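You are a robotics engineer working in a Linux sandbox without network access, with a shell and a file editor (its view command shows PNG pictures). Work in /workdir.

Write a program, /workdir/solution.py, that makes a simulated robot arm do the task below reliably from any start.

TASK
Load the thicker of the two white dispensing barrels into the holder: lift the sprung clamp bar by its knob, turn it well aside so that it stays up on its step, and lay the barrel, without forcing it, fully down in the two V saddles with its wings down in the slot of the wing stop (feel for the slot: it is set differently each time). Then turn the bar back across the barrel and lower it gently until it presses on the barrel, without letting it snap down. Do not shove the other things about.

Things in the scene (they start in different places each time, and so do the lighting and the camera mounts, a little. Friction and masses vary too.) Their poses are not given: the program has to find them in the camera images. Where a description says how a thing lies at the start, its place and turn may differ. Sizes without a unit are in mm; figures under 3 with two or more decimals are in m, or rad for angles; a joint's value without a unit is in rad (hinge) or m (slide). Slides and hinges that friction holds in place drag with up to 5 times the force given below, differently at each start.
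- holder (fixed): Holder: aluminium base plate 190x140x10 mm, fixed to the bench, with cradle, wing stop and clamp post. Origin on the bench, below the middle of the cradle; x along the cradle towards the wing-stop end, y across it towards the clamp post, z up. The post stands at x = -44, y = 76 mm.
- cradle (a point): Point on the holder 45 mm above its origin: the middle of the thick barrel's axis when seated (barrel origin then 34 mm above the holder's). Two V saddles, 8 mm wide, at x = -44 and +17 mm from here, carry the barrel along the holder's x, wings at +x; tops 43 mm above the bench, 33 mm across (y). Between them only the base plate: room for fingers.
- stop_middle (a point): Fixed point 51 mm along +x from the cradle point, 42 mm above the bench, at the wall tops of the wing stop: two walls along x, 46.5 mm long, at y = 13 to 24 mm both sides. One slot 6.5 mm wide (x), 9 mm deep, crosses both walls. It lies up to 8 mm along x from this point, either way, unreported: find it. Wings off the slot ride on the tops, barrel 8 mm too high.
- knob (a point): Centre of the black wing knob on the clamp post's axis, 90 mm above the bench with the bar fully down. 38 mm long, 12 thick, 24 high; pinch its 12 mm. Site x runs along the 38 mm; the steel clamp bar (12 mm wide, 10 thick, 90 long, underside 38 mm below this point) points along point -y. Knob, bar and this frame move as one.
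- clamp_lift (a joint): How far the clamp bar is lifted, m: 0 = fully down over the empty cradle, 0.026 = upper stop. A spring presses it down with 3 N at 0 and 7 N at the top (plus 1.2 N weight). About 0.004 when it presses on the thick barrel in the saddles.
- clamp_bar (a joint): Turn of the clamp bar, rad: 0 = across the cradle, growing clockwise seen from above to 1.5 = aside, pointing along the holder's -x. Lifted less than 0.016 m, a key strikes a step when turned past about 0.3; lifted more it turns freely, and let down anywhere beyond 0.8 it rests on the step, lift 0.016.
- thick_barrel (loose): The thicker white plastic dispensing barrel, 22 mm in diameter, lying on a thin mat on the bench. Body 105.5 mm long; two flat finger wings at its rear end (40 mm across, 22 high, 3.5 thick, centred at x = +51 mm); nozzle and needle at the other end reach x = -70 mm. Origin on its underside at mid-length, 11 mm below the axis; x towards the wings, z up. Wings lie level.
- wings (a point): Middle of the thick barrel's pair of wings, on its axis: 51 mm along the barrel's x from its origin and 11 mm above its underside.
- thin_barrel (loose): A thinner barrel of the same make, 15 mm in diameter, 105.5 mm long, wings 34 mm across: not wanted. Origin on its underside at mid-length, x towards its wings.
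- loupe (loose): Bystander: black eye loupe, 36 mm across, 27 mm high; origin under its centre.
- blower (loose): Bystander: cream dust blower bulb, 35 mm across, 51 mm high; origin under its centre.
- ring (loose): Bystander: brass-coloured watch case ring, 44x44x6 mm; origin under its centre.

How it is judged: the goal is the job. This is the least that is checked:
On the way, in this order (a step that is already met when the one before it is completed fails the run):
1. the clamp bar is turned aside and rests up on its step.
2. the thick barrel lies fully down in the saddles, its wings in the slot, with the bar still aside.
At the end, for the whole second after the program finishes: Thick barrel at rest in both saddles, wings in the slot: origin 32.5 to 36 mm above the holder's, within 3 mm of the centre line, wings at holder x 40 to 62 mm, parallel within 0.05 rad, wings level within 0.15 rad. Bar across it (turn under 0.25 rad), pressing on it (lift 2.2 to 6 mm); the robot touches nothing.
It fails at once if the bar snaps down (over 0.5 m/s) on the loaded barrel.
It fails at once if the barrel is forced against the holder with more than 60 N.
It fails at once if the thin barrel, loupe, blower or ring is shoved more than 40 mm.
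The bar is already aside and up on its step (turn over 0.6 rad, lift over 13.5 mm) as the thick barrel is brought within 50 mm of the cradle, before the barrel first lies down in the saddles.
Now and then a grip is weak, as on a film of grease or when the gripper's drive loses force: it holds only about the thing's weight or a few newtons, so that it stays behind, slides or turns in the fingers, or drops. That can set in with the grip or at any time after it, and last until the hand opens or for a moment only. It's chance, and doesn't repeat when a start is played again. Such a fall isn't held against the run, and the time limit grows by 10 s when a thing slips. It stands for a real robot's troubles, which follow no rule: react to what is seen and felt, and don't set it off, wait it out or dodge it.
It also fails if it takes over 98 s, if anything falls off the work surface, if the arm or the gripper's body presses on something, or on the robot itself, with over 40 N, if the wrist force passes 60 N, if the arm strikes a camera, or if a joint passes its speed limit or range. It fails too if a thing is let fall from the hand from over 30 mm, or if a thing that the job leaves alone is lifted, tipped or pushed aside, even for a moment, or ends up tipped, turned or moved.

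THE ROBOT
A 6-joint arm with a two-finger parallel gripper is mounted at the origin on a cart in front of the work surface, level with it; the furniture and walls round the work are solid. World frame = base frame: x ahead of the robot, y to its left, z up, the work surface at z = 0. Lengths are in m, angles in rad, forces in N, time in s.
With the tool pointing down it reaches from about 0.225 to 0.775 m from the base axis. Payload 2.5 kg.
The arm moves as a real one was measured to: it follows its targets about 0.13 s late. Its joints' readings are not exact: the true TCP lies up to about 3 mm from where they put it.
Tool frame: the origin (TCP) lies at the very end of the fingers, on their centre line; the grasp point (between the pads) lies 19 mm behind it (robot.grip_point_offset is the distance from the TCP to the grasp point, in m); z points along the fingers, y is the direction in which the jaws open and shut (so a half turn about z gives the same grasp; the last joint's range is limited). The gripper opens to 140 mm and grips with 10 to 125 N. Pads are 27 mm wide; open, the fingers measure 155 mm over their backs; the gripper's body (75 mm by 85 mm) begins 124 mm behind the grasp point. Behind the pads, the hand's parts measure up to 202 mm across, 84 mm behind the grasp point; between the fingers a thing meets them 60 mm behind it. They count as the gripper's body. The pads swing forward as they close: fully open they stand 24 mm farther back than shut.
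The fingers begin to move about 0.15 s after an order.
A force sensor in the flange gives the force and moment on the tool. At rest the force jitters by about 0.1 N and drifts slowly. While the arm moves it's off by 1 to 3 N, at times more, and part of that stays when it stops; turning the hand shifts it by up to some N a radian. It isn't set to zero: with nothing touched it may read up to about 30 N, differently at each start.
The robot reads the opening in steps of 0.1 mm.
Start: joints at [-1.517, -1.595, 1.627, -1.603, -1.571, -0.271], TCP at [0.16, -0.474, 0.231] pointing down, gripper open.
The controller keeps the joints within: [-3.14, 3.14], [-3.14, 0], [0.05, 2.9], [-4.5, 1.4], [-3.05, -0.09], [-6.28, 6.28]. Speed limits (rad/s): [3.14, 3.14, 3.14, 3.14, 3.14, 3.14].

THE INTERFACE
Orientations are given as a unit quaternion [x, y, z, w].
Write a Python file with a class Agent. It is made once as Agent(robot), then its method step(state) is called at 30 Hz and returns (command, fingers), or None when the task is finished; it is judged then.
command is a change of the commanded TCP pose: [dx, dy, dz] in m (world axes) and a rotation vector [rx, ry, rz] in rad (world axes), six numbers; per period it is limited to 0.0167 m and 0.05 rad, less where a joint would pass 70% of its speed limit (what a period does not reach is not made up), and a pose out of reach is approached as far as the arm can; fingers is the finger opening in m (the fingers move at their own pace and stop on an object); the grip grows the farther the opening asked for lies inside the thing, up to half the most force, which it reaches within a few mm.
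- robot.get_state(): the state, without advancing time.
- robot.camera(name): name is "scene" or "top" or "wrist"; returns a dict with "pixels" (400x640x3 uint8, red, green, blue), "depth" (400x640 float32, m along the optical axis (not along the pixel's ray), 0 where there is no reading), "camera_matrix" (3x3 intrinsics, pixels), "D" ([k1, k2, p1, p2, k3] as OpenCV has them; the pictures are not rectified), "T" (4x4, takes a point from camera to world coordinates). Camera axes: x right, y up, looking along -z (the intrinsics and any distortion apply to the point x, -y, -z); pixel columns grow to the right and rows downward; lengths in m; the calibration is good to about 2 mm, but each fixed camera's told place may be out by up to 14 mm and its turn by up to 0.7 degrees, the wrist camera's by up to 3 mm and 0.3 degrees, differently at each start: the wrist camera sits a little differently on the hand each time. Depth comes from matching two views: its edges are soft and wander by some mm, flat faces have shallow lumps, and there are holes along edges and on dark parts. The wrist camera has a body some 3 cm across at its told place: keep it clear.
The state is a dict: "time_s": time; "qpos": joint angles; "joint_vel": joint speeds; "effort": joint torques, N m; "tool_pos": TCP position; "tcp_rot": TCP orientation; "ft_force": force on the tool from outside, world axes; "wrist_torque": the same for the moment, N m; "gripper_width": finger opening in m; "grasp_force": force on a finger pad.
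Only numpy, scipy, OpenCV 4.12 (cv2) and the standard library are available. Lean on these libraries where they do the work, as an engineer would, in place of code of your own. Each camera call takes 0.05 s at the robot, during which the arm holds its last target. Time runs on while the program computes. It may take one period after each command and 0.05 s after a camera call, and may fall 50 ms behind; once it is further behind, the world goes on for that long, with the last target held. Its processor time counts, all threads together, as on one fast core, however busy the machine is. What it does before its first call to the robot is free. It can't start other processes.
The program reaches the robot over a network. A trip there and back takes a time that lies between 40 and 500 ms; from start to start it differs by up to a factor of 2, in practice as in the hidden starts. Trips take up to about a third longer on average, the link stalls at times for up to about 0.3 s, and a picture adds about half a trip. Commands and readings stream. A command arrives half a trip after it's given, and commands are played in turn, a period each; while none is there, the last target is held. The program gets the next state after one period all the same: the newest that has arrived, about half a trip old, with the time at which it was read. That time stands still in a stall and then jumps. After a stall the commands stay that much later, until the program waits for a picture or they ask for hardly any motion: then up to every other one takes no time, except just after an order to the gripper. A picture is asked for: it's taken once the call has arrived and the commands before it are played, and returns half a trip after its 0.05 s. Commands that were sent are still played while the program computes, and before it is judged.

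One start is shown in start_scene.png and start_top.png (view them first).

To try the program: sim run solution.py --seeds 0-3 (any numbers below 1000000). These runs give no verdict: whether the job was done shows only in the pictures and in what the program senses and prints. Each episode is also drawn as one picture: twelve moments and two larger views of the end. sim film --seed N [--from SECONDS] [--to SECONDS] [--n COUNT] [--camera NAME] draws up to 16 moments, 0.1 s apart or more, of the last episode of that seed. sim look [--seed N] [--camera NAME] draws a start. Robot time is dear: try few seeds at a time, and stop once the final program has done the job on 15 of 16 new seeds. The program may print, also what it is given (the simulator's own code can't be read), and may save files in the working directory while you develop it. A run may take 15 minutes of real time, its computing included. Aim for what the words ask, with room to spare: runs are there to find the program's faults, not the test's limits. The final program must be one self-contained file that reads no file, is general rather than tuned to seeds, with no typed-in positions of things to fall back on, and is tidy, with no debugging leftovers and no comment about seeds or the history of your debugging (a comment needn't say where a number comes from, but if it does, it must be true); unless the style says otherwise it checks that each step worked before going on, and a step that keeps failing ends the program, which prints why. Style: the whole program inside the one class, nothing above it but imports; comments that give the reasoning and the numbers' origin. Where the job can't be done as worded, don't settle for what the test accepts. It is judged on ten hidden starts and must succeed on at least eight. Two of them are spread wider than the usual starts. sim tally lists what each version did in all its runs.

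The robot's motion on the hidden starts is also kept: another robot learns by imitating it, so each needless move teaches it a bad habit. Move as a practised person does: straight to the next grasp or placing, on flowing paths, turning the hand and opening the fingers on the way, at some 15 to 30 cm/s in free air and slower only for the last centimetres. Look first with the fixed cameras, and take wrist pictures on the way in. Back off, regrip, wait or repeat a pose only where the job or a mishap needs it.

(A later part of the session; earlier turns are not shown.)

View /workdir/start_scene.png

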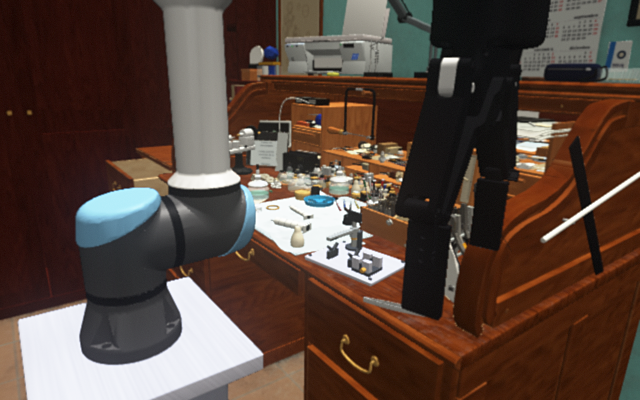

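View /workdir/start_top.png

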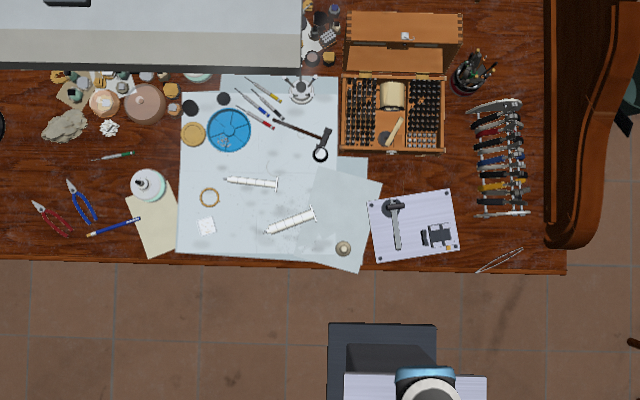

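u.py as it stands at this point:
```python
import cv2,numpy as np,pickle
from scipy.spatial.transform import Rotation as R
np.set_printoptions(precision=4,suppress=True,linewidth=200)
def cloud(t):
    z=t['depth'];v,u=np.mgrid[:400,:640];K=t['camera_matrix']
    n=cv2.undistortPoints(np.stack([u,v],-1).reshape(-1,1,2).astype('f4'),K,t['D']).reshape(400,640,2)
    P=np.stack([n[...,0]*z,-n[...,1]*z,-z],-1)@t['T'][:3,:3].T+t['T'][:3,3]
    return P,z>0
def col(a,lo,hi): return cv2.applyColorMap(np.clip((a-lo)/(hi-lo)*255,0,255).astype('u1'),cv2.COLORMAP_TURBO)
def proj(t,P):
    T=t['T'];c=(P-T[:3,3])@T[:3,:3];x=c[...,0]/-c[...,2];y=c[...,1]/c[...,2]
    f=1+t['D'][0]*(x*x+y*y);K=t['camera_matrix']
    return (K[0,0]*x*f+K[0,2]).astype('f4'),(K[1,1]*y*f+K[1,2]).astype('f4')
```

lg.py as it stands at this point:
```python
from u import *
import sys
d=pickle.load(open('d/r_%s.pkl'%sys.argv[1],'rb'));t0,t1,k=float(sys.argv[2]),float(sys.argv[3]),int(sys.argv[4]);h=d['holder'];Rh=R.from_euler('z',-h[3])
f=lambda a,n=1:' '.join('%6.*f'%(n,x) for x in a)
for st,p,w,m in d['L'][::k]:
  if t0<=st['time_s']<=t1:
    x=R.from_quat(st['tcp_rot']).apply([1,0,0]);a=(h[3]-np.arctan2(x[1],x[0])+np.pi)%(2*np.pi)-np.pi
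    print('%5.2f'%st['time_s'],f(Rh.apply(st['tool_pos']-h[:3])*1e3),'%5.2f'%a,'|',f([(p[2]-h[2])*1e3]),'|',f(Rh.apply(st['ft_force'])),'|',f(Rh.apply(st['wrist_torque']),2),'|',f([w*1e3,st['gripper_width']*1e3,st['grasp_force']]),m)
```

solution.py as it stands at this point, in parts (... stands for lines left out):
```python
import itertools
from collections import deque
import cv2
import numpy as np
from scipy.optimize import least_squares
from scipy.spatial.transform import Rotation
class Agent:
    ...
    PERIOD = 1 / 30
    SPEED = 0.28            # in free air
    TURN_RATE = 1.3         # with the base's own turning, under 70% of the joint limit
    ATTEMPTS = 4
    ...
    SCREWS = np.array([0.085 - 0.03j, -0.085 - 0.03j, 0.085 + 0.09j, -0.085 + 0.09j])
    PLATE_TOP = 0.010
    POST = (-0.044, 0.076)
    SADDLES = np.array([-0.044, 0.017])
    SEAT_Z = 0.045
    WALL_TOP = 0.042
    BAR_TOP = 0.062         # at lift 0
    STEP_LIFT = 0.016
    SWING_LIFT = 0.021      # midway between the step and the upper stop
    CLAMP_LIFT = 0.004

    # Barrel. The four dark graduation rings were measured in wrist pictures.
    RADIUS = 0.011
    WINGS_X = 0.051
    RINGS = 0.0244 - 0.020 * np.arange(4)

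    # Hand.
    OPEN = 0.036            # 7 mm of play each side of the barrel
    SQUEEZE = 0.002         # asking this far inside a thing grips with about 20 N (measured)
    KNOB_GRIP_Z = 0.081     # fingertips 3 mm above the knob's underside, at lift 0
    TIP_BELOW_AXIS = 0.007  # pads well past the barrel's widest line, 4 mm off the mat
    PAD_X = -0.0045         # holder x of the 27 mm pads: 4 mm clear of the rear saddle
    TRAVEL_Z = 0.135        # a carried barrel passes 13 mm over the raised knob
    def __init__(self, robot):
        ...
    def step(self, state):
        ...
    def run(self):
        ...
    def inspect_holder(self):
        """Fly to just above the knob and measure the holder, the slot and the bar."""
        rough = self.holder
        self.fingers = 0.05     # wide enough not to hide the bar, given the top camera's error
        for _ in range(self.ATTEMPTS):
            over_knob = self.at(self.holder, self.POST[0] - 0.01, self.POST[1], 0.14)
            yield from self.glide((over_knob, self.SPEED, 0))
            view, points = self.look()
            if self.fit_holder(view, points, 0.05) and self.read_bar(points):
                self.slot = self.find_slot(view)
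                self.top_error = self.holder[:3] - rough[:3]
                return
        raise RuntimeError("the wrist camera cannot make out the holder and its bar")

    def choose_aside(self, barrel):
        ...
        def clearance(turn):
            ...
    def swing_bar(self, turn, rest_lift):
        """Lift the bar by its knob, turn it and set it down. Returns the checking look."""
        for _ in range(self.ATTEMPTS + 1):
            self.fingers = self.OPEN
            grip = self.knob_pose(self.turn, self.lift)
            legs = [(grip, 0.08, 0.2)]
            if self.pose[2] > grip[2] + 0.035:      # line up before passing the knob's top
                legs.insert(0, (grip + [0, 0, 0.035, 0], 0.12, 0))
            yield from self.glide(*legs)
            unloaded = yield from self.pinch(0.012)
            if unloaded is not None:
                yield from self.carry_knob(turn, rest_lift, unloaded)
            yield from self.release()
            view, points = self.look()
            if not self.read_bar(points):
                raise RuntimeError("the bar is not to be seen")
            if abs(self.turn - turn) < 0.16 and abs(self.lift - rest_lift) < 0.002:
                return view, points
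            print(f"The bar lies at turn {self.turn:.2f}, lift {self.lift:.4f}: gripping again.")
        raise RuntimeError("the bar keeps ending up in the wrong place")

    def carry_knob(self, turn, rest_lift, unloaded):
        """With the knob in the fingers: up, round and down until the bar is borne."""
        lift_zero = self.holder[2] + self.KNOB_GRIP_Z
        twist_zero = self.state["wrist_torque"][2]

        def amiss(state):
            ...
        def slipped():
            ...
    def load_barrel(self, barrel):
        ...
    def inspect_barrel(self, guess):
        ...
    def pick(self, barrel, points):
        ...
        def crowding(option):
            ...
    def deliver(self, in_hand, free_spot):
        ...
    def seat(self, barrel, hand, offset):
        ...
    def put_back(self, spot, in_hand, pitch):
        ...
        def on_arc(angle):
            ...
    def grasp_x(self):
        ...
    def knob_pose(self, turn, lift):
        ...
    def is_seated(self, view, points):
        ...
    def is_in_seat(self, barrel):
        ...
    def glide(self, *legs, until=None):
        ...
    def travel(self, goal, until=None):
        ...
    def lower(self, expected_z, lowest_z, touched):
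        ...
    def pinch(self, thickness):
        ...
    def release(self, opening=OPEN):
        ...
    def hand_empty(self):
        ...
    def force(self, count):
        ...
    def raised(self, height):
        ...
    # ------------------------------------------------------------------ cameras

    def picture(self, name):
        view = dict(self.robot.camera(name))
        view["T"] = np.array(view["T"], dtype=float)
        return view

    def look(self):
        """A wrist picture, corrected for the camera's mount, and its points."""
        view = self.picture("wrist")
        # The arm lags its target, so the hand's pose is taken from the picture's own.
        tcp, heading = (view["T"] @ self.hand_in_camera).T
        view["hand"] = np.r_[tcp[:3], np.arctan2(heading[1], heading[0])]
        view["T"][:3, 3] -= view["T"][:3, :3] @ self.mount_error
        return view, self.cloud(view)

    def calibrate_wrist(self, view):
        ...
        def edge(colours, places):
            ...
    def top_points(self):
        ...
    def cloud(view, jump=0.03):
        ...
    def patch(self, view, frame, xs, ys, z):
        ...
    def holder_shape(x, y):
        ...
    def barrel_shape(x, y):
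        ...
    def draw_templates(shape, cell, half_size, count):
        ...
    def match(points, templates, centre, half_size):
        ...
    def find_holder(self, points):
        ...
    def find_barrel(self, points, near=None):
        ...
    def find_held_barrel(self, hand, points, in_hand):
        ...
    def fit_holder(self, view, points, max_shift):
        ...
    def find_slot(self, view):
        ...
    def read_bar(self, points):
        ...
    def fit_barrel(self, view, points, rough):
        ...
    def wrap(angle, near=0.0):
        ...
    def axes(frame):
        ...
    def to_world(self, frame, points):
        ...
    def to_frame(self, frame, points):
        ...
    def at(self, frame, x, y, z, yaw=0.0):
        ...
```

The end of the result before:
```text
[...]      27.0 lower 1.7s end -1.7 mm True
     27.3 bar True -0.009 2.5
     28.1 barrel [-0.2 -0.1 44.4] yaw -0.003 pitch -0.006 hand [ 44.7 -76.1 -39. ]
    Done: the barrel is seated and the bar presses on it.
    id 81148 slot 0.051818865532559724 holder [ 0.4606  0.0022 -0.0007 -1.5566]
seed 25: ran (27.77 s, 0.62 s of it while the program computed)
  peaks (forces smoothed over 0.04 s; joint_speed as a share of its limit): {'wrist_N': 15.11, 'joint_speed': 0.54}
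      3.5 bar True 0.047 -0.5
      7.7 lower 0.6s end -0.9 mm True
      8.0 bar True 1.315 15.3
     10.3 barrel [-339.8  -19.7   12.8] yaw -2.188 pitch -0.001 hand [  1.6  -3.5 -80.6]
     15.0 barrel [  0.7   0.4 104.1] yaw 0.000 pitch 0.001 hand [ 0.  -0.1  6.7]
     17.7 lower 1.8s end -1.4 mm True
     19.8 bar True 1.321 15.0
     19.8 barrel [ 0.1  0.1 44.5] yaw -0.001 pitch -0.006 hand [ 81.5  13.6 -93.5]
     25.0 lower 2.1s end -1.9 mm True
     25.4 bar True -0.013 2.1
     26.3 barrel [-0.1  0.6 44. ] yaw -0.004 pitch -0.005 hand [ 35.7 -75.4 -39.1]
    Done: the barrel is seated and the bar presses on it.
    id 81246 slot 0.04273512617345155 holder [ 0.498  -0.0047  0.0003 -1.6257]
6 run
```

```bash
cd /workdir; python3 - <<'E'
from u import *
from solution import Agent
A=Agent.__new__(Agent)
d=pickle.load(open('d/r_81148.pkl','rb'));v=d['P'][4]['v'];h=d['P'][4]['holder']
b=A.at(h,-.3634+.0518-.051,.0192,.013,-1.822);P=A.cloud(v);P=P[P[:,2]<d['P'][4]['pose'][2]-.01]
x,y,z=A.to_frame(b,P).T;k=(abs(y)>.0145)&(z>-.007)&(z<.055)&(abs(x)<.04)&(abs(y)<.03)
print(k.sum());print(np.c_[x,y,z][k][::8]*1e3)
cv2.imwrite('m.png',cv2.resize(v['pixels'][:,:,::-1],None,fx=2,fy=2))
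for id in ('81246','655252','407745'):
  d=pickle.load(open('d/r_%s.pkl'%id,'rb'))
  for i in (2,3,6,7):
    v=d['P'][i]['v'];x,y,z=A.to_frame(d['holder'],A.cloud(v)).T*1e3
    pl=np.median(z[(abs(x+10)<15)&(abs(y-45)<15)&(abs(z-10)<3)])
    t=1.32 if i in(3,6) else 0.02
    x,y,z=A.to_frame(A.at(d['holder'],-.044,.076,0,-t),A.cloud(v)).T*1e3
    print(id,i,'plate %.2f'%pl,[round(np.median(z[(abs(x-(0 if i!=7 else 2))<2.5)&(abs(y+r)<5)&(z>58)&(z<85)])-62,2) for r in (40,50,60,70,80)])
E
```

View /workdir/m.png

```text
24
[[ -4.36   -20.2017  -0.2335]
 [ -9.1098 -18.4082   0.8933]
 [-16.5924 -18.623    2.7888]]
81246 2 plate 9.77 [np.float64(-0.58), np.float64(-0.66), np.float64(-1.0), np.float64(-0.9), np.float64(-0.99)]
81246 3 plate 9.92 [np.float64(15.19), np.float64(15.11), np.float64(15.08), np.float64(15.06), np.float64(15.01)]
81246 6 plate 9.92 [np.float64(15.1), np.float64(15.12), np.float64(15.32), np.float64(15.15), np.float64(15.04)]
81246 7 plate 9.61 [np.float64(2.34), np.float64(2.13), np.float64(2.12), np.float64(2.07), np.float64(2.0)]
655252 2 plate 9.92 [np.float64(-0.53), np.float64(-0.25), np.float64(-0.21), np.float64(-0.27), np.float64(-0.51)]
655252 3 plate 9.84 [np.float64(15.33), np.float64(15.49), np.float64(15.34), np.float64(15.27), np.float64(15.14)]
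655252 6 plate 10.02 [np.float64(15.49), np.float64(15.51), np.float64(15.44), np.float64(15.86), np.float64(15.46)]
655252 7 plate 9.74 [np.float64(2.54), np.float64(2.59), np.float64(2.5), np.float64(2.43), np.float64(2.59)]
407745 2 plate 10.15 [np.float64(0.06), np.float64(-0.04), np.float64(0.37), np.float64(-0.06), np.float64(0.21)]
407745 3 plate 10.04 [np.float64(16.04), np.float64(15.99), np.float64(16.15), np.float64(15.97), np.float64(15.95)]
407745 6 plate 9.95 [np.float64(16.27), np.float64(15.89), np.float64(15.94), np.float64(15.73), np.float64(15.67)]
407745 7 plate 10.20 [np.float64(3.24), np.float64(3.1), np.float64(2.96), np.float64(2.85), np.float64(3.03)]
```

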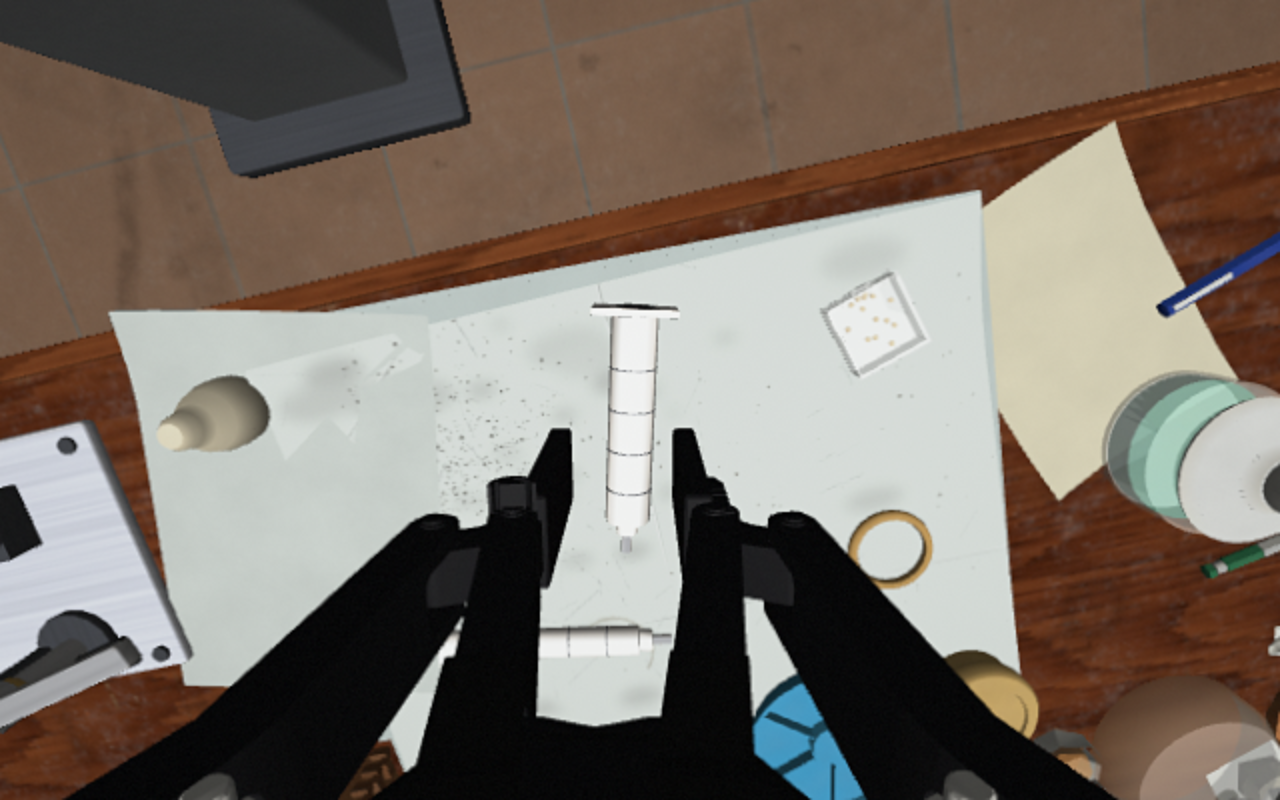

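```bash
cd /workdir; python3 - <<'E'
s=open('solution.py').read()
def rep(a,b):
    global s
    assert s.count(a)==1,a
    s=s.replace(a,b)
rep("    CLAMP_LIFT = 0.004\n","    CLAMP_LIFT = 0.003      # resting on the barrel (measured)\n")
rep('''            view, points = self.look()
            points = points[points[:, 2] < self.pose[2] - 0.01]     # drop the hand itself
''','''            view, points = self.look(without_hand=True)
''')
rep("def look(self):","def look(self, without_hand=False):")
rep('''        return view, self.cloud(view)
''','''        if without_hand:
            # The fingertips are up to 0.24 m from the camera, and smear a few pixels wide.
            hand = ((view["depth"] > 0) & (view["depth"] < 0.245)).astype(np.uint8)
            view["depth"] = view["depth"] * (1 - cv2.dilate(hand, np.ones((9, 9), np.uint8)))
        return view, self.cloud(view)
''')
open('solution.py','w').write(s)
E
cat > fault.py <<'E'

Dev = Agent
class Agent(Dev):
    done = None
    def step(self, st):
        out = Dev.step(self, st)
        if out is None: return None
        c, w = out; where = self.L[-1][3]
        if self.done is None: self.done = {}; self.act = None
        if self.holder is None or self.slot is None: return out
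        q = self.to_frame(self.holder, self.pose[:3]); turn = self.holder[3] - self.pose[3]
        closing = 'laid' in self.done
        if 'seat' in where: self.done['laid'] = 1
        def trig(n, cond, width, ticks=9999):
            if n in FAULTS and n not in self.done and cond:
                self.done[n] = 1; self.act = [width, ticks]; self.say('INJECT', n)
        trig('knob_open', 'carry_knob' in where and not closing and q[2] > .092, .0124)
        trig('knob_open_brief', 'carry_knob' in where and not closing and q[2] > .1, .0126, 4)
        trig('knob_close', 'carry_knob' in where and closing and turn < 1.1, .0124)
        trig('behind', 'deliver' in where, .0228)
        trig('drop_mid', 'deliver' in where and q[0] > -.22 and q[2] > .13, .024)
        trig('drop_holder', 'deliver' in where and q[0] > -.075 and q[2] > .1, .024)
        trig('drop_seat', 'seat' in where and q[2] < .075, .024)
        trig('turn', 'deliver' in where and q[2] > .08, TW, TN)
        if self.act:
            self.act[1] -= 1
            if w > .028 or self.act[1] < 0: self.act = None
            elif st['grasp_force'] == 0 and self.act[0] > .02 and self.act[1] < 9985 and self.act[1] > 999: self.act = None
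            else: w = self.act[0]
        return c, w
    def find_slot(self, v): return Dev.find_slot(self, v) + SLOT
E
cat > gf.sh <<'E'
(cat solution.py hook.py; echo "SLOT=0;TW=.022;TN=6;$2"; cat fault.py) > devf.py; sim run devf.py --seeds $1 | grep -v -e printed
E
sh gf.sh 24 "FAULTS=['knob_open','behind','knob_close']"; sh gf.sh 21 "FAULTS=['knob_open_brief','drop_mid'];SLOT=.003"
```

```text
seed 24: ran (30.09 s, 0.78 s of it while the program computed)
  peaks (forces smoothed over 0.04 s; joint_speed as a share of its limit): {'wrist_N': 15.21, 'joint_speed': 0.58}
      3.5 bar True 0.056 -0.3
      5.4 INJECT knob_open
    The knob slipped.
      6.0 lower 0.3s end 17.6 mm True
      6.4 bar True 0.045 -0.3
    The bar lies at turn 0.05, lift -0.0003: gripping again.
      9.6 lower 0.5s end -0.8 mm True
     10.0 bar True 1.313 15.6
     12.2 barrel [-363.4   19.1   13.1] yaw -1.825 pitch 0.000 hand [ -3.7  -1.9 -79.9]
     13.9 INJECT behind
    The barrel slipped out of the fingers.
     15.3 barrel [-363.1   19.    12.9] yaw -1.827 pitch 0.003 hand [  6.9 -22.4 -80.5]
     19.6 barrel [  0.5   0.4 104.4] yaw -0.004 pitch 0.002 hand [ 5.3 -0.1  7. ]
     22.3 lower 1.8s end -1.1 mm True
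     24.4 bar True 1.327 15.4
     24.4 barrel [ 0.1 -0.2 44.7] yaw -0.001 pitch -0.003 hand [ 84.1  22.2 -93.8]
     26.2 INJECT knob_close
     27.5 lower 0.2s end 15.0 mm True
     27.9 bar True 0.030 2.6
     28.7 barrel [ 1.4 -0.  44.4] yaw -0.003 pitch -0.006 hand [ 46.3 -76.  -54.6]
    Done: the barrel is seated and the bar presses on it.
    id 81148 slot 0.0518226821577063 holder [ 0.4606  0.0022 -0.0007 -1.5567]
seed 24 drawn, picture: /workdir/pics/film_29_24.png
1 run
seed 21: ran (64.82 s, 1.12 s of it while the program computed)
  peaks (forces smoothed over 0.04 s; joint_speed as a share of its limit): {'wrist_N': 23.61, 'joint_speed': 0.63}
      3.4 bar True 0.028 -0.3
      5.5 INJECT knob_open_brief
    The knob slipped.
      6.1 lower 0.2s end 18.2 mm True
      6.5 bar True 0.190 -0.2
    The bar lies at turn 0.19, lift -0.0002: gripping again.
     10.0 lower 0.7s end -0.8 mm True
     10.3 bar True 1.328 15.6
     12.3 barrel [-280.2   19.1   12.9] yaw -2.505 pitch -0.001 hand [  5.7  -1.9 -79.3]
     15.1 INJECT drop_mid
    The barrel slipped out of the fingers.
    The barrel is not here: looking from above.
     22.1 barrel [-242.9   20.1   12.8] yaw -2.118 pitch 0.001 hand [  6.5  -1.5 -79.5]
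     26.6 barrel [  0.7   0.1 104.7] yaw 0.004 pitch 0.001 hand [ 9.6 -0.   6.9]
     28.2 lower 0.8s end 4.5 mm True
    The wings touched the walls, not the slot.
     29.0 barrel [ 0.8  0.6 99.6] yaw 0.000 pitch -0.018 hand [9.6 0.1 7.2]
     30.9 lower 1.0s end 2.5 mm True
     33.0 bar True 1.324 15.7
     33.0 barrel [ 0.3 -0.2 48.6] yaw 0.001 pitch -0.079 hand [ 84.6  26.9 -89.9]
    The barrel is not down in its seat: taking it again.
     34.6 barrel [ 0.1 -0.2 48.5] yaw -0.004 pitch -0.080 hand [ 10.2  -0.2 -77.9]
     37.0 barrel [ -0.1   0.4 100.1] yaw 0.005 pitch -0.076 hand [ 9.2 -0.1  7.6]
    The barrel has shifted in the fingers: putting it down for a new grip.
     42.2 lower 1.8s end 0.0 mm False
     43.7 barrel [-279.5   19.9   13.2] yaw -2.501 pitch 0.000 hand [  9.4  -0.2 -75. ]
     48.4 barrel [ -0.1  -0.1 104.3] yaw -0.001 pitch 0.005 hand [9.6 0.  6.9]
     50.1 lower 0.8s end 4.2 mm True
    The wings touched the walls, not the slot.
     50.9 barrel [ 0.2  0.3 99.3] yaw -0.001 pitch -0.020 hand [9.7 0.  7.2]
     52.7 lower 1.0s end 2.5 mm True
     54.8 bar True 1.329 15.7
     54.8 barrel [ 0.2 -0.1 48.7] yaw -0.000 pitch -0.080 hand [ 84.7  26.5 -89.9]
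    The barrel is not down in its seat: taking it again.
     56.5 barrel [-0.  -0.1 48.5] yaw -0.003 pitch -0.083 hand [ 10.2  -0.2 -77.9]
     59.0 barrel [-0.3  0.5 98.4] yaw -0.001 pitch -0.031 hand [9.2 0.1 6.2]
     61.0 lower 1.1s end 1.3 mm True
     63.2 bar True 1.328 15.9
     63.2 barrel [ 0.1 -0.  48.8] yaw 0.002 pitch -0.072 hand [ 84.4  26.8 -89.8]
    The barrel is not down in its seat: taking it again.
    Stopped: the barrel could not be seated.
    id 407745 slot 0.05601968584266606 holder [ 0.4784  0.0078 -0.0006 -1.6199]
seed 21 drawn, picture: /workdir/pics/film_30_21.png
1 run
```

```bash
cd /workdir; python3 lg.py 81148 25.3 27.8 2; python3 lg.py 81148 5.0 6.4 2;echo; python3 lg.py 407745 26.8 28.8 2;  python3 lg.py 407745 29.5 31.3 3; python3 lg.py 407745 15 16.6 3; python3 - <<'E'
from u import *
d=pickle.load(open('d/r_407745.pkl','rb'))
print([round(p['t'],1) for p in d['P']])
cv2.imwrite('m.png',np.hstack([d['P'][i]['v']['pixels'][:,:,::-1] for i in (6,7)]))
E
```

View /workdir/m.png

```text
25.33  -44.0   76.0  108.9  1.33 |   96.6 |    0.3    1.1    2.1 |   0.09   0.01  -0.02 |   36.0   36.0    0.0 swing_bar/glide
25.39  -44.0   76.0  104.7  1.33 |   96.4 |    0.1    1.3    1.6 |   0.10   0.01  -0.01 |   10.0   36.0    0.0 swing_bar/pinch
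25.47  -44.0   75.9  100.1  1.33 |   96.4 |    0.3    0.8    2.1 |   0.08   0.00  -0.00 |   10.0   36.0    0.0 swing_bar/pinch
25.53  -44.0   75.9   97.8  1.33 |   96.4 |    0.3    0.6    2.7 |   0.10   0.01  -0.00 |   10.0   36.0    0.0 swing_bar/pinch
25.59  -44.0   75.9   97.0  1.33 |   96.4 |   -0.2    0.9    2.7 |   0.10   0.02   0.01 |   10.0   36.0    0.0 swing_bar/pinch
25.66  -44.0   75.9   96.6  1.33 |   96.4 |   -0.3    0.6    3.0 |   0.10   0.01  -0.01 |   10.0   26.1    0.0 swing_bar/pinch
25.73  -44.2   76.0   96.5  1.33 |   96.5 |   -5.2   -2.0   11.3 |  -1.06   1.49  -0.03 |   10.0   11.4   12.4 swing_bar/carry_knob/glide
25.79  -44.3   76.0   96.6  1.33 |   97.5 |   -2.5   -0.6    6.8 |  -0.42   0.75  -0.03 |   10.0   11.0   24.3 swing_bar/carry_knob/glide
25.86  -44.3   76.0   96.6  1.33 |   99.8 |   -2.2   -0.8    6.5 |  -0.39   0.72  -0.02 |   10.0   11.0   24.3 swing_bar/carry_knob/glide
25.93  -44.3   75.9   96.7  1.33 |  101.6 |   -2.3    0.7    0.9 |   0.08   0.63  -0.01 |   10.0   11.0   23.9 swing_bar/carry_knob/glide
26.00  -44.3   75.7   97.3  1.33 |  102.0 |   -1.9    2.5   -4.2 |   0.83   0.46  -0.01 |   10.0   11.0   23.7 swing_bar/carry_knob/glide
26.06  -44.3   75.7   98.7  1.33 |  102.0 |   -1.6    2.2   -4.0 |   0.73   0.49  -0.04 |   10.0   11.0   23.7 swing_bar/carry_knob/glide
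26.13  -44.3   75.7  100.3  1.32 |  102.0 |   -1.4    2.5   -4.2 |   0.65   0.51  -0.07 |   10.0   11.0   23.7 swing_bar/carry_knob/glide
26.20  -44.3   75.7  101.0  1.31 |  102.0 |   -1.0    2.0   -4.4 |   0.65   0.50  -0.06 |   10.0   11.0   23.7 swing_bar/carry_knob/glide
26.27  -44.3   75.7  101.3  1.27 |  102.0 |   -1.1    2.0   -5.1 |   0.70   0.47  -0.08 |   10.0   11.0   23.6 swing_bar/carry_knob/glide
26.32  -44.3   75.8  101.4  1.22 |  102.0 |   -0.8    2.1   -4.5 |   0.78   0.47  -0.08 |   10.0   11.0   23.6 swing_bar/carry_knob/glide
26.39  -44.3   75.8  101.4  1.16 |  102.0 |   -1.3    2.7   -6.2 |   0.80   0.47  -0.09 |   10.0   11.0   23.6 swing_bar/carry_knob/glide
26.47  -44.2   75.7  101.5  1.07 |  102.0 |   -0.5    0.7   -1.9 |   0.11   0.17  -0.05 |   10.0   12.1    1.7 swing_bar/carry_knob/glide
26.52  -44.2   75.7  101.6  1.00 |  102.0 |   -1.5   -0.6   -1.9 |  -0.04   0.28  -0.08 |   10.0   12.4    2.5 swing_bar/carry_knob/glide
26.59  -44.2   75.6  101.6  0.92 |  102.0 |   -1.9   -0.0   -1.4 |   0.01   0.27  -0.08 |   10.0   12.4    2.5 swing_bar/carry_knob/glide
26.67  -44.2   75.7  101.6  0.82 |  102.0 |   -0.7    0.1   -1.6 |   0.06   0.23  -0.08 |   10.0   12.4    2.5 swing_bar/carry_knob/glide
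26.73  -44.1   75.7  101.6  0.74 |  102.0 |   -0.7    1.1   -1.8 |   0.06   0.22  -0.08 |   10.0   12.4    2.5 swing_bar/carry_knob/glide
26.79  -44.1   75.7  101.6  0.66 |  102.0 |   -0.6   -0.1   -2.5 |   0.07   0.18  -0.08 |   10.0   12.4    2.5 swing_bar/carry_knob/glide
26.86  -44.1   75.7  101.6  0.58 |  102.0 |   -0.2    0.2   -2.7 |   0.10   0.15  -0.06 |   10.0   12.4    2.5 swing_bar/carry_knob/glide
26.93  -44.1   75.7  101.6  0.49 |  102.0 |   -0.3   -0.3   -2.7 |   0.13   0.14  -0.07 |   10.0   12.4    2.5 swing_bar/carry_knob/glide
27.00  -44.1   75.7  101.6  0.40 |  102.0 |   -0.5   -0.9   -2.4 |   0.13   0.11  -0.06 |   10.0   12.4    2.5 swing_bar/carry_knob/glide
27.07  -44.1   75.7  101.6  0.31 |  102.0 |   -0.2   -0.5   -3.0 |   0.17   0.08  -0.05 |   10.0   12.4    2.5 swing_bar/carry_knob/glide
27.13  -44.1   75.7  101.6  0.23 |  102.0 |   -0.0   -0.3   -2.7 |   0.21   0.03  -0.04 |   10.0   12.4    2.6 swing_bar/carry_knob/glide
27.20  -44.0   75.7  101.6  0.15 |  102.0 |    0.4   -0.6   -2.8 |   0.20   0.01  -0.05 |   10.0   12.4    2.8 swing_bar/carry_knob/glide
27.26  -44.1   75.8  101.6  0.09 |  102.0 |    0.3    0.8   -1.2 |   0.33   0.07  -0.07 |   10.0   12.4    3.8 swing_bar/carry_knob/glide
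27.32  -44.0   76.1  101.9  0.05 |  101.0 |    0.3    1.2    2.1 |   0.66   0.04   0.00 |   10.0   12.4    1.0 swing_bar/carry_knob/lower/lower
27.39  -44.0   76.2  102.0  0.02 |  100.0 |    0.3    1.0    1.6 |   0.69   0.11  -0.05 |   10.0   12.4    2.7 swing_bar/carry_knob/lower/lower
27.46  -44.0   76.2  101.9  0.01 |   99.2 |    0.3    0.6    2.8 |   0.66   0.21  -0.12 |   10.0   12.4    4.7 swing_bar/carry_knob/lower/lower
27.53  -44.0   76.5  101.5  0.00 |   99.0 |    0.7    1.3    6.7 |   0.89   0.21  -0.14 |   36.0   12.4    5.3 swing_bar/release
27.60  -44.0   76.8  100.9  0.00 |   99.0 |    0.4    2.3    9.7 |   1.17   0.23  -0.12 |   36.0   12.4    5.7 swing_bar/release
27.66  -43.9   77.0  100.5  0.00 |   99.0 |    0.3    2.7   11.7 |   1.34   0.26  -0.11 |   36.0   12.4    5.8 swing_bar/release
27.73  -43.9   77.2  100.3  0.00 |   99.0 |    0.6    3.1   12.4 |   1.44   0.29  -0.11 |   36.0   12.4    5.8 swing_bar/release
27.80  -43.9   76.4   99.6  0.00 |   99.0 |    0.5   -1.2    2.8 |  -0.03   0.09   0.03 |   36.0   22.3    0.0 swing_bar/release
 5.06  -44.1   76.4   80.6  0.06 |   80.5 |    0.8   -1.1    3.3 |   0.01   0.09   0.05 |   10.0   19.9    0.0 swing_bar/pinch
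 5.13  -44.1   76.4   80.7  0.06 |   80.6 |    0.3   -3.3    7.1 |  -0.84   0.15   0.06 |   10.0   11.0   24.1 swing_bar/carry_knob/glide
 5.19  -44.1   76.4   80.7  0.06 |   81.8 |    0.4   -3.2    7.0 |  -0.78   0.10   0.05 |   10.0   11.0   24.3 swing_bar/carry_knob/glide
 5.27  -44.1   76.3   80.7  0.06 |   84.6 |    0.2   -3.3    6.5 |  -0.76   0.11   0.05 |   10.0   11.0   24.3 swing_bar/carry_knob/glide
 5.33  -44.1   76.2   80.8  0.06 |   87.9 |    0.8   -2.2    1.2 |  -0.40   0.09   0.06 |   10.0   11.0   23.9 swing_bar/carry_knob/glide
 5.40  -44.2   76.0   81.5  0.06 |   91.2 |    1.2   -0.6   -2.2 |   0.15   0.03   0.04 |   10.0   11.0   23.8 swing_bar/carry_knob/glide
 5.46  -44.1   76.0   83.3  0.06 |   94.4 |    0.3   -0.9   -2.7 |   0.14   0.03   0.05 |   10.0   11.0   23.8 swing_bar/carry_knob/glide
 5.53  -44.2   76.1   86.1  0.06 |   97.7 |    0.6   -1.3   -3.3 |   0.10   0.01   0.04 |   10.0   11.0   23.8 swing_bar/carry_knob/glide
 5.60  -44.2   76.1   89.5  0.06 |  100.5 |    1.0   -0.8   -3.7 |   0.12   0.02   0.05 |   10.0   11.0   23.7 swing_bar/carry_knob/glide
 5.66  -44.2   76.1   92.3  0.06 |  101.7 |    1.2   -0.8   -3.9 |   0.09   0.04   0.04 |   10.0   11.6   11.5 swing_bar/carry_knob/glide
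 5.72  -44.1   76.3   95.8  0.06 |  101.8 |    0.7   -2.7    2.3 |  -0.31   0.09   0.02 |   10.0   12.4    0.3 swing_bar/carry_knob/glide
 5.79  -44.1   76.4   98.7  0.06 |  100.8 |    0.7   -1.6    2.1 |  -0.25   0.09   0.03 |   10.0   12.4    0.4 swing_bar/carry_knob/lower/lower
 5.87  -44.1   76.4  100.7  0.07 |   99.8 |    0.3   -1.6    1.7 |  -0.29   0.06   0.05 |   10.0   12.4    0.4 swing_bar/carry_knob/lower/lower
 5.93  -44.1   76.4  101.2  0.08 |   98.8 |    0.7   -2.4    2.0 |  -0.35   0.04   0.03 |   10.0   12.4    0.5 swing_bar/carry_knob/lower/lower
 5.99  -44.1   76.4  100.9  0.08 |   98.2 |    1.3   -2.5    4.1 |  -0.41   0.08   0.05 |   10.0   12.4    1.0 swing_bar/carry_knob/lower/lower
 6.06  -44.1   76.4  100.3  0.09 |   98.2 |    1.1   -2.5    5.1 |  -0.48   0.10   0.06 |   36.0   12.4    1.5 swing_bar/release
 6.13  -44.1   76.4   99.3  0.09 |   98.2 |    1.6   -2.9    5.7 |  -0.52   0.10   0.06 |   36.0   12.4    1.9 swing_bar/release
 6.20  -44.1   76.4   98.8  0.09 |   98.2 |    1.6   -2.5    6.1 |  -0.54   0.11   0.08 |   36.0   12.4    2.1 swing_bar/release
 6.27  -44.1   76.4   98.5  0.09 |   98.2 |    1.3   -0.9    2.8 |   0.02   0.10   0.02 |   36.0   14.8    0.0 swing_bar/release
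 6.33  -44.1   76.4   98.3  0.09 |   98.2 |    1.4   -1.5    2.6 |   0.01   0.04   0.02 |   36.0   28.5    0.0 swing_bar/release

26.81   -3.8   -0.1   95.3  0.00 |   92.9 |   -3.0   -3.5   -1.1 |   0.07  -0.07   0.19 |   20.0   20.7   18.0 load_barrel/deliver/seat/glide
26.88   -3.8   -0.1   95.1  0.00 |   88.0 |   -3.5   -3.4   -1.3 |   0.06  -0.07   0.18 |   20.0   20.7   18.0 load_barrel/deliver/seat/glide
26.95   -3.8   -0.0   95.0  0.00 |   82.3 |   -3.2   -3.8   -0.9 |   0.07  -0.07   0.18 |   20.0   20.7   18.0 load_barrel/deliver/seat/glide
27.02   -3.8    0.1   94.0  0.00 |   76.6 |   -3.3   -4.0   -0.4 |   0.07  -0.07   0.20 |   20.0   20.7   18.0 load_barrel/deliver/seat/glide
27.08   -3.9    0.1   91.1  0.00 |   70.9 |   -3.0   -3.8    0.4 |   0.09  -0.07   0.18 |   20.0   20.7   18.0 load_barrel/deliver/seat/glide
27.15   -4.0    0.0   86.6  0.00 |   65.2 |   -3.1   -4.0   -0.4 |   0.07  -0.06   0.18 |   20.0   20.7   18.0 load_barrel/deliver/seat/glide
27.22   -4.1   -0.0   81.3  0.00 |   59.5 |   -3.1   -2.8   -0.7 |   0.06  -0.05   0.16 |   20.0   20.7   18.0 load_barrel/deliver/seat/glide
27.28   -4.1   -0.1   75.8  0.00 |   53.9 |   -3.1   -3.3   -1.6 |   0.08  -0.08   0.18 |   20.0   20.7   18.0 load_barrel/deliver/seat/glide
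27.35   -4.2   -0.1   70.1  0.00 |   50.3 |   -2.8   -3.3   -0.5 |   0.07  -0.07   0.18 |   20.0   20.7   18.0 load_barrel/deliver/seat/glide
27.41   -4.3   -0.2   65.1  0.00 |   49.5 |   -2.5   -3.9   -1.4 |   0.07  -0.05   0.17 |   20.0   20.7   18.0 load_barrel/deliver/seat/glide
27.48   -4.4   -0.2   58.8  0.00 |   49.5 |   -3.3   -3.5   -1.6 |   0.07  -0.07   0.18 |   20.0   20.7   18.0 load_barrel/deliver/seat/lower/lower
27.55   -4.5   -0.4   54.0  0.00 |   49.5 |   -2.9   -4.5   -2.1 |   0.09  -0.08   0.19 |   20.0   20.7   17.9 load_barrel/deliver/seat/lower/lower
27.62   -4.6   -0.4   51.3  0.01 |   49.0 |   -2.7   -4.2   -2.2 |   0.08  -0.07   0.19 |   20.0   20.7   17.9 load_barrel/deliver/seat/lower/lower
27.68   -4.6   -0.5   50.0  0.01 |   48.0 |   -2.7   -4.4   -1.3 |   0.09  -0.06   0.20 |   20.0   20.7   17.9 load_barrel/deliver/seat/lower/lower
27.75   -4.6   -0.4   49.6  0.01 |   47.0 |   -2.6   -4.2   -1.5 |   0.07  -0.08   0.18 |   20.0   20.7   17.9 load_barrel/deliver/seat/lower/lower
27.81   -4.6   -0.3   49.3  0.01 |   46.6 |   -3.2   -4.0   -1.1 |   0.08  -0.07   0.19 |   20.0   20.7   18.0 load_barrel/deliver/seat/lower/lower
27.88   -4.6   -0.3   48.6  0.01 |   45.9 |   -2.9   -4.2   -1.2 |   0.09  -0.06   0.20 |   20.0   20.7   18.0 load_barrel/deliver/seat/lower/lower
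27.95   -4.6   -0.3   47.8  0.01 |   45.2 |   -2.8   -4.0   -1.7 |   0.08  -0.08   0.20 |   20.0   20.7   18.0 load_barrel/deliver/seat/lower/lower
28.01   -4.6   -0.3   47.1  0.01 |   44.5 |   -2.6   -4.3   -1.4 |   0.08  -0.07   0.17 |   20.0   20.7   18.0 load_barrel/deliver/seat/lower/lower
28.08   -4.6   -0.3   46.4  0.01 |   43.8 |   -2.5   -4.0   -1.2 |   0.07  -0.05   0.20 |   20.0   20.7   18.0 load_barrel/deliver/seat/lower/lower
28.15   -4.6   -0.3   45.8  0.01 |   43.1 |   -3.4   -3.5   -0.6 |   0.06  -0.08   0.18 |   20.0   20.7   18.0 load_barrel/deliver/seat/lower/lower
28.22   -4.6   -0.2   45.1  0.01 |   42.4 |   -3.6   -3.5    1.5 |  -0.04   0.01   0.16 |   20.0   20.7   18.2 load_barrel/deliver/seat/lower/lower
28.28   -4.6   -0.1   44.5  0.01 |   42.7 |   -3.9   -4.0    3.5 |  -0.13   0.05   0.14 |   20.0   20.7   18.3 load_barrel/deliver/travel/glide
28.35   -4.6   -0.0   43.9  0.01 |   44.2 |   -4.3   -3.5    3.9 |  -0.06   0.12   0.15 |   20.0   20.7   18.3 load_barrel/deliver/travel/glide
28.42   -4.6   -0.0   43.3  0.01 |   48.3 |   -4.4   -3.6    3.8 |   0.00   0.10   0.16 |   20.0   20.7   18.4 load_barrel/deliver/travel/glide
28.48   -4.6   -0.0   43.1  0.01 |   55.2 |   -4.1   -3.6    3.4 |   0.05   0.10   0.16 |   20.0   20.7   18.4 load_barrel/deliver/travel/glide
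28.54   -4.6   -0.1   43.6  0.01 |   64.0 |   -3.3   -3.7    1.8 |   0.19  -0.09   0.18 |   20.0   20.7   18.3 load_barrel/deliver/travel/glide
28.62   -4.5   -0.4   45.8  0.01 |   73.5 |   -2.5   -3.5   -2.5 |   0.04  -0.05   0.14 |   20.0   20.7   18.0 load_barrel/deliver/travel/glide
28.68   -4.5   -0.5   50.3  0.00 |   82.4 |   -2.7   -4.0   -2.5 |   0.06  -0.05   0.17 |   20.0   20.7   18.0 load_barrel/deliver/travel/glide
28.75   -4.4   -0.4   57.2  0.00 |   89.3 |   -3.3   -3.8   -2.2 |   0.07  -0.08   0.18 |   20.0   20.7   18.0 load_barrel/deliver/travel/glide
29.58   -4.0    0.0   86.1  0.00 |   65.6 |   -3.0   -3.7   -1.1 |   0.07  -0.07   0.18 |   20.0   20.7   18.0 load_barrel/deliver/seat/glide
29.68   -4.2   -0.1   78.1  0.00 |   57.1 |   -2.7   -3.0   -1.6 |   0.05  -0.09   0.17 |   20.0   20.7   18.0 load_barrel/deliver/seat/glide
29.78   -4.4   -0.2   69.7  0.00 |   50.9 |   -2.6   -3.7   -0.6 |   0.07  -0.05   0.18 |   20.0   20.7   18.0 load_barrel/deliver/seat/glide
29.88   -4.5   -0.3   62.0  0.00 |   50.1 |   -3.5   -4.6   -0.6 |   0.09  -0.07   0.19 |   20.0   20.7   18.0 load_barrel/deliver/seat/lower/lower
29.98   -4.7   -0.5   54.6  0.00 |   50.1 |   -3.6   -3.3   -1.7 |   0.08  -0.09   0.20 |   20.0   20.7   18.0 load_barrel/deliver/seat/lower/lower
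30.07   -4.8   -0.6   51.1  0.00 |   49.0 |   -3.1   -3.9   -1.7 |   0.08  -0.06   0.17 |   20.0   20.7   18.0 load_barrel/deliver/seat/lower/lower
30.18   -4.8   -0.5   50.2  0.00 |   47.6 |   -3.1   -3.9   -1.4 |   0.08  -0.07   0.18 |   20.0   20.7   18.0 load_barrel/deliver/seat/lower/lower
30.28   -4.8   -0.4   49.5  0.00 |   46.8 |   -3.1   -3.7   -0.9 |   0.07  -0.08   0.19 |   20.0   20.7   18.0 load_barrel/deliver/seat/lower/lower
30.38   -4.8   -0.4   48.2  0.00 |   45.6 |   -3.1   -3.8   -1.3 |   0.08  -0.07   0.18 |   20.0   20.7   18.0 load_barrel/deliver/seat/lower/lower
30.48   -4.8   -0.5   47.2  0.00 |   44.5 |   -3.0   -3.7   -1.0 |   0.09  -0.07   0.19 |   20.0   20.7   18.0 load_barrel/deliver/seat/lower/lower
30.58   -4.8   -0.4   46.1  0.00 |   43.5 |   -2.6   -3.7   -0.6 |   0.08  -0.07   0.17 |   20.0   20.7   18.0 load_barrel/deliver/seat/lower/lower
30.68   -4.8   -0.4   45.0  0.00 |   42.4 |   -2.4   -3.6   -1.1 |   0.08  -0.09   0.17 |   20.0   20.7   18.0 load_barrel/deliver/seat/lower/lower
30.77   -4.8   -0.4   44.1  0.00 |   41.4 |   -3.5   -3.9    0.4 |  -0.01  -0.03   0.15 |   20.0   20.7   18.1 load_barrel/deliver/seat/lower/lower
30.88   -4.8   -0.2   43.1  0.00 |   41.1 |   -3.7   -4.2    3.7 |  -0.14   0.03   0.14 |   36.0   20.7   18.4 load_barrel/deliver/release
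30.98   -4.8   -0.1   42.3  0.00 |   41.1 |   -4.1   -3.8    3.6 |  -0.05   0.10   0.14 |   36.0   20.7   18.4 load_barrel/deliver/release
31.07   -4.8   -0.1   41.6  0.00 |   41.1 |   -3.9   -3.4    3.9 |   0.05   0.12   0.14 |   36.0   20.7   18.4 load_barrel/deliver/release
31.18   -4.8   -0.4   41.2  0.00 |   41.4 |   -2.7   -3.6   -0.2 |   0.07  -0.08   0.16 |   36.0   35.4    0.0 load_barrel/travel/glide
31.28   -4.8   -0.4   41.1  0.00 |   46.1 |   -2.6   -3.4   -0.4 |   0.07  -0.05   0.17 |   36.0   36.0    0.0 load_barrel/travel/glide
15.03 -259.4   24.3  110.3  2.43 |  135.1 |   -2.7   -5.3    0.1 |   0.12   0.09  -0.21 |   20.0   20.7   17.9 load_barrel/deliver/travel/glide
15.13 -249.0   23.4  125.4  2.33 |  135.1 |   -2.6   -5.6    0.3 |   0.13   0.04  -0.19 |   20.0   20.7   17.9 load_barrel/deliver/travel/glide
15.23 -236.1   22.2  132.5  2.21 |  135.1 |   -2.7   -4.9   -0.3 |   0.10  -0.03  -0.14 |   20.0   20.7   17.9 load_barrel/deliver/travel/glide
15.33 -222.6   20.8  134.6  2.08 |  135.1 |   -2.5   -5.2   -1.6 |   0.13  -0.05  -0.14 |   20.0   20.7   17.9 load_barrel/deliver/travel/glide
15.43 -209.1   19.4  135.0  1.95 |  135.1 |   -1.1   -4.4   -0.8 |   0.10  -0.05  -0.13 |   20.0   24.0    0.0 load_barrel/deliver/travel/glide
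15.53 -195.4   18.1  135.1  1.83 |  135.1 |   -2.0   -4.3   -0.6 |   0.09  -0.03  -0.08 |   20.0   24.0    0.0 load_barrel/deliver/travel/glide
15.63 -181.8   16.9  135.2  1.70 |  135.1 |   -2.1   -4.0    0.1 |   0.07  -0.03  -0.07 |   20.0   24.0    0.0 load_barrel/deliver/travel/glide
15.72 -169.4   15.7  135.2  1.58 |  135.1 |   -2.9   -2.6    0.7 |   0.09  -0.04  -0.04 |   20.0   24.0    0.0 load_barrel/deliver/travel/glide
15.83 -154.6   14.3  135.2  1.44 |  135.1 |   -2.0   -3.3    0.7 |   0.08  -0.05   0.01 |   20.0   21.8    0.0 load_barrel/deliver/travel/glide
15.93 -141.0   13.0  135.2  1.31 |  134.3 |   -2.4   -4.7   -0.8 |   0.06  -0.04   0.04 |   36.0   20.1    0.0 load_barrel/inspect_barrel/travel/glide
16.02 -128.8   11.9  135.1  1.19 |  129.2 |   -1.1   -4.0    0.0 |   0.06  -0.24   0.06 |   36.0   20.1    0.0 load_barrel/inspect_barrel/travel/glide
16.13 -121.4   11.2  134.8  1.12 |  117.8 |   -1.0   -3.3    0.4 |   0.07  -0.11   0.05 |   36.0   22.3    0.0 load_barrel/inspect_barrel/travel/glide
16.23 -119.9   11.1  131.8  1.11 |  104.1 |   -2.4   -3.5    0.2 |   0.06  -0.07   0.06 |   36.0   35.9    0.0 load_barrel/inspect_barrel/travel/glide
16.33 -119.6   11.2  123.8  1.10 |   94.7 |   -1.8   -3.5   -0.6 |   0.07  -0.04   0.04 |   36.0   36.0    0.0 load_barrel/inspect_barrel/travel/glide
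16.43 -119.5   11.1  111.7  1.10 |   91.4 |   -1.5   -3.9   -1.0 |   0.08  -0.06   0.06 |   36.0   36.0    0.0 load_barrel/inspect_barrel/travel/glide
16.52 -119.5   10.9  101.2  1.10 |   91.2 |   -2.0   -4.0   -1.0 |   0.10  -0.04   0.06 |   36.0   36.0    0.0 load_barrel/inspect_barrel/glide
[0.0, 0.0, 3.4, 6.5, 10.3, 12.3, 16.5, 19.3, 22.1, 26.6, 29.0, 33.0, 34.6, 37.0, 43.7, 48.4, 50.9, 54.8, 56.5, 59.0, 63.2]
```

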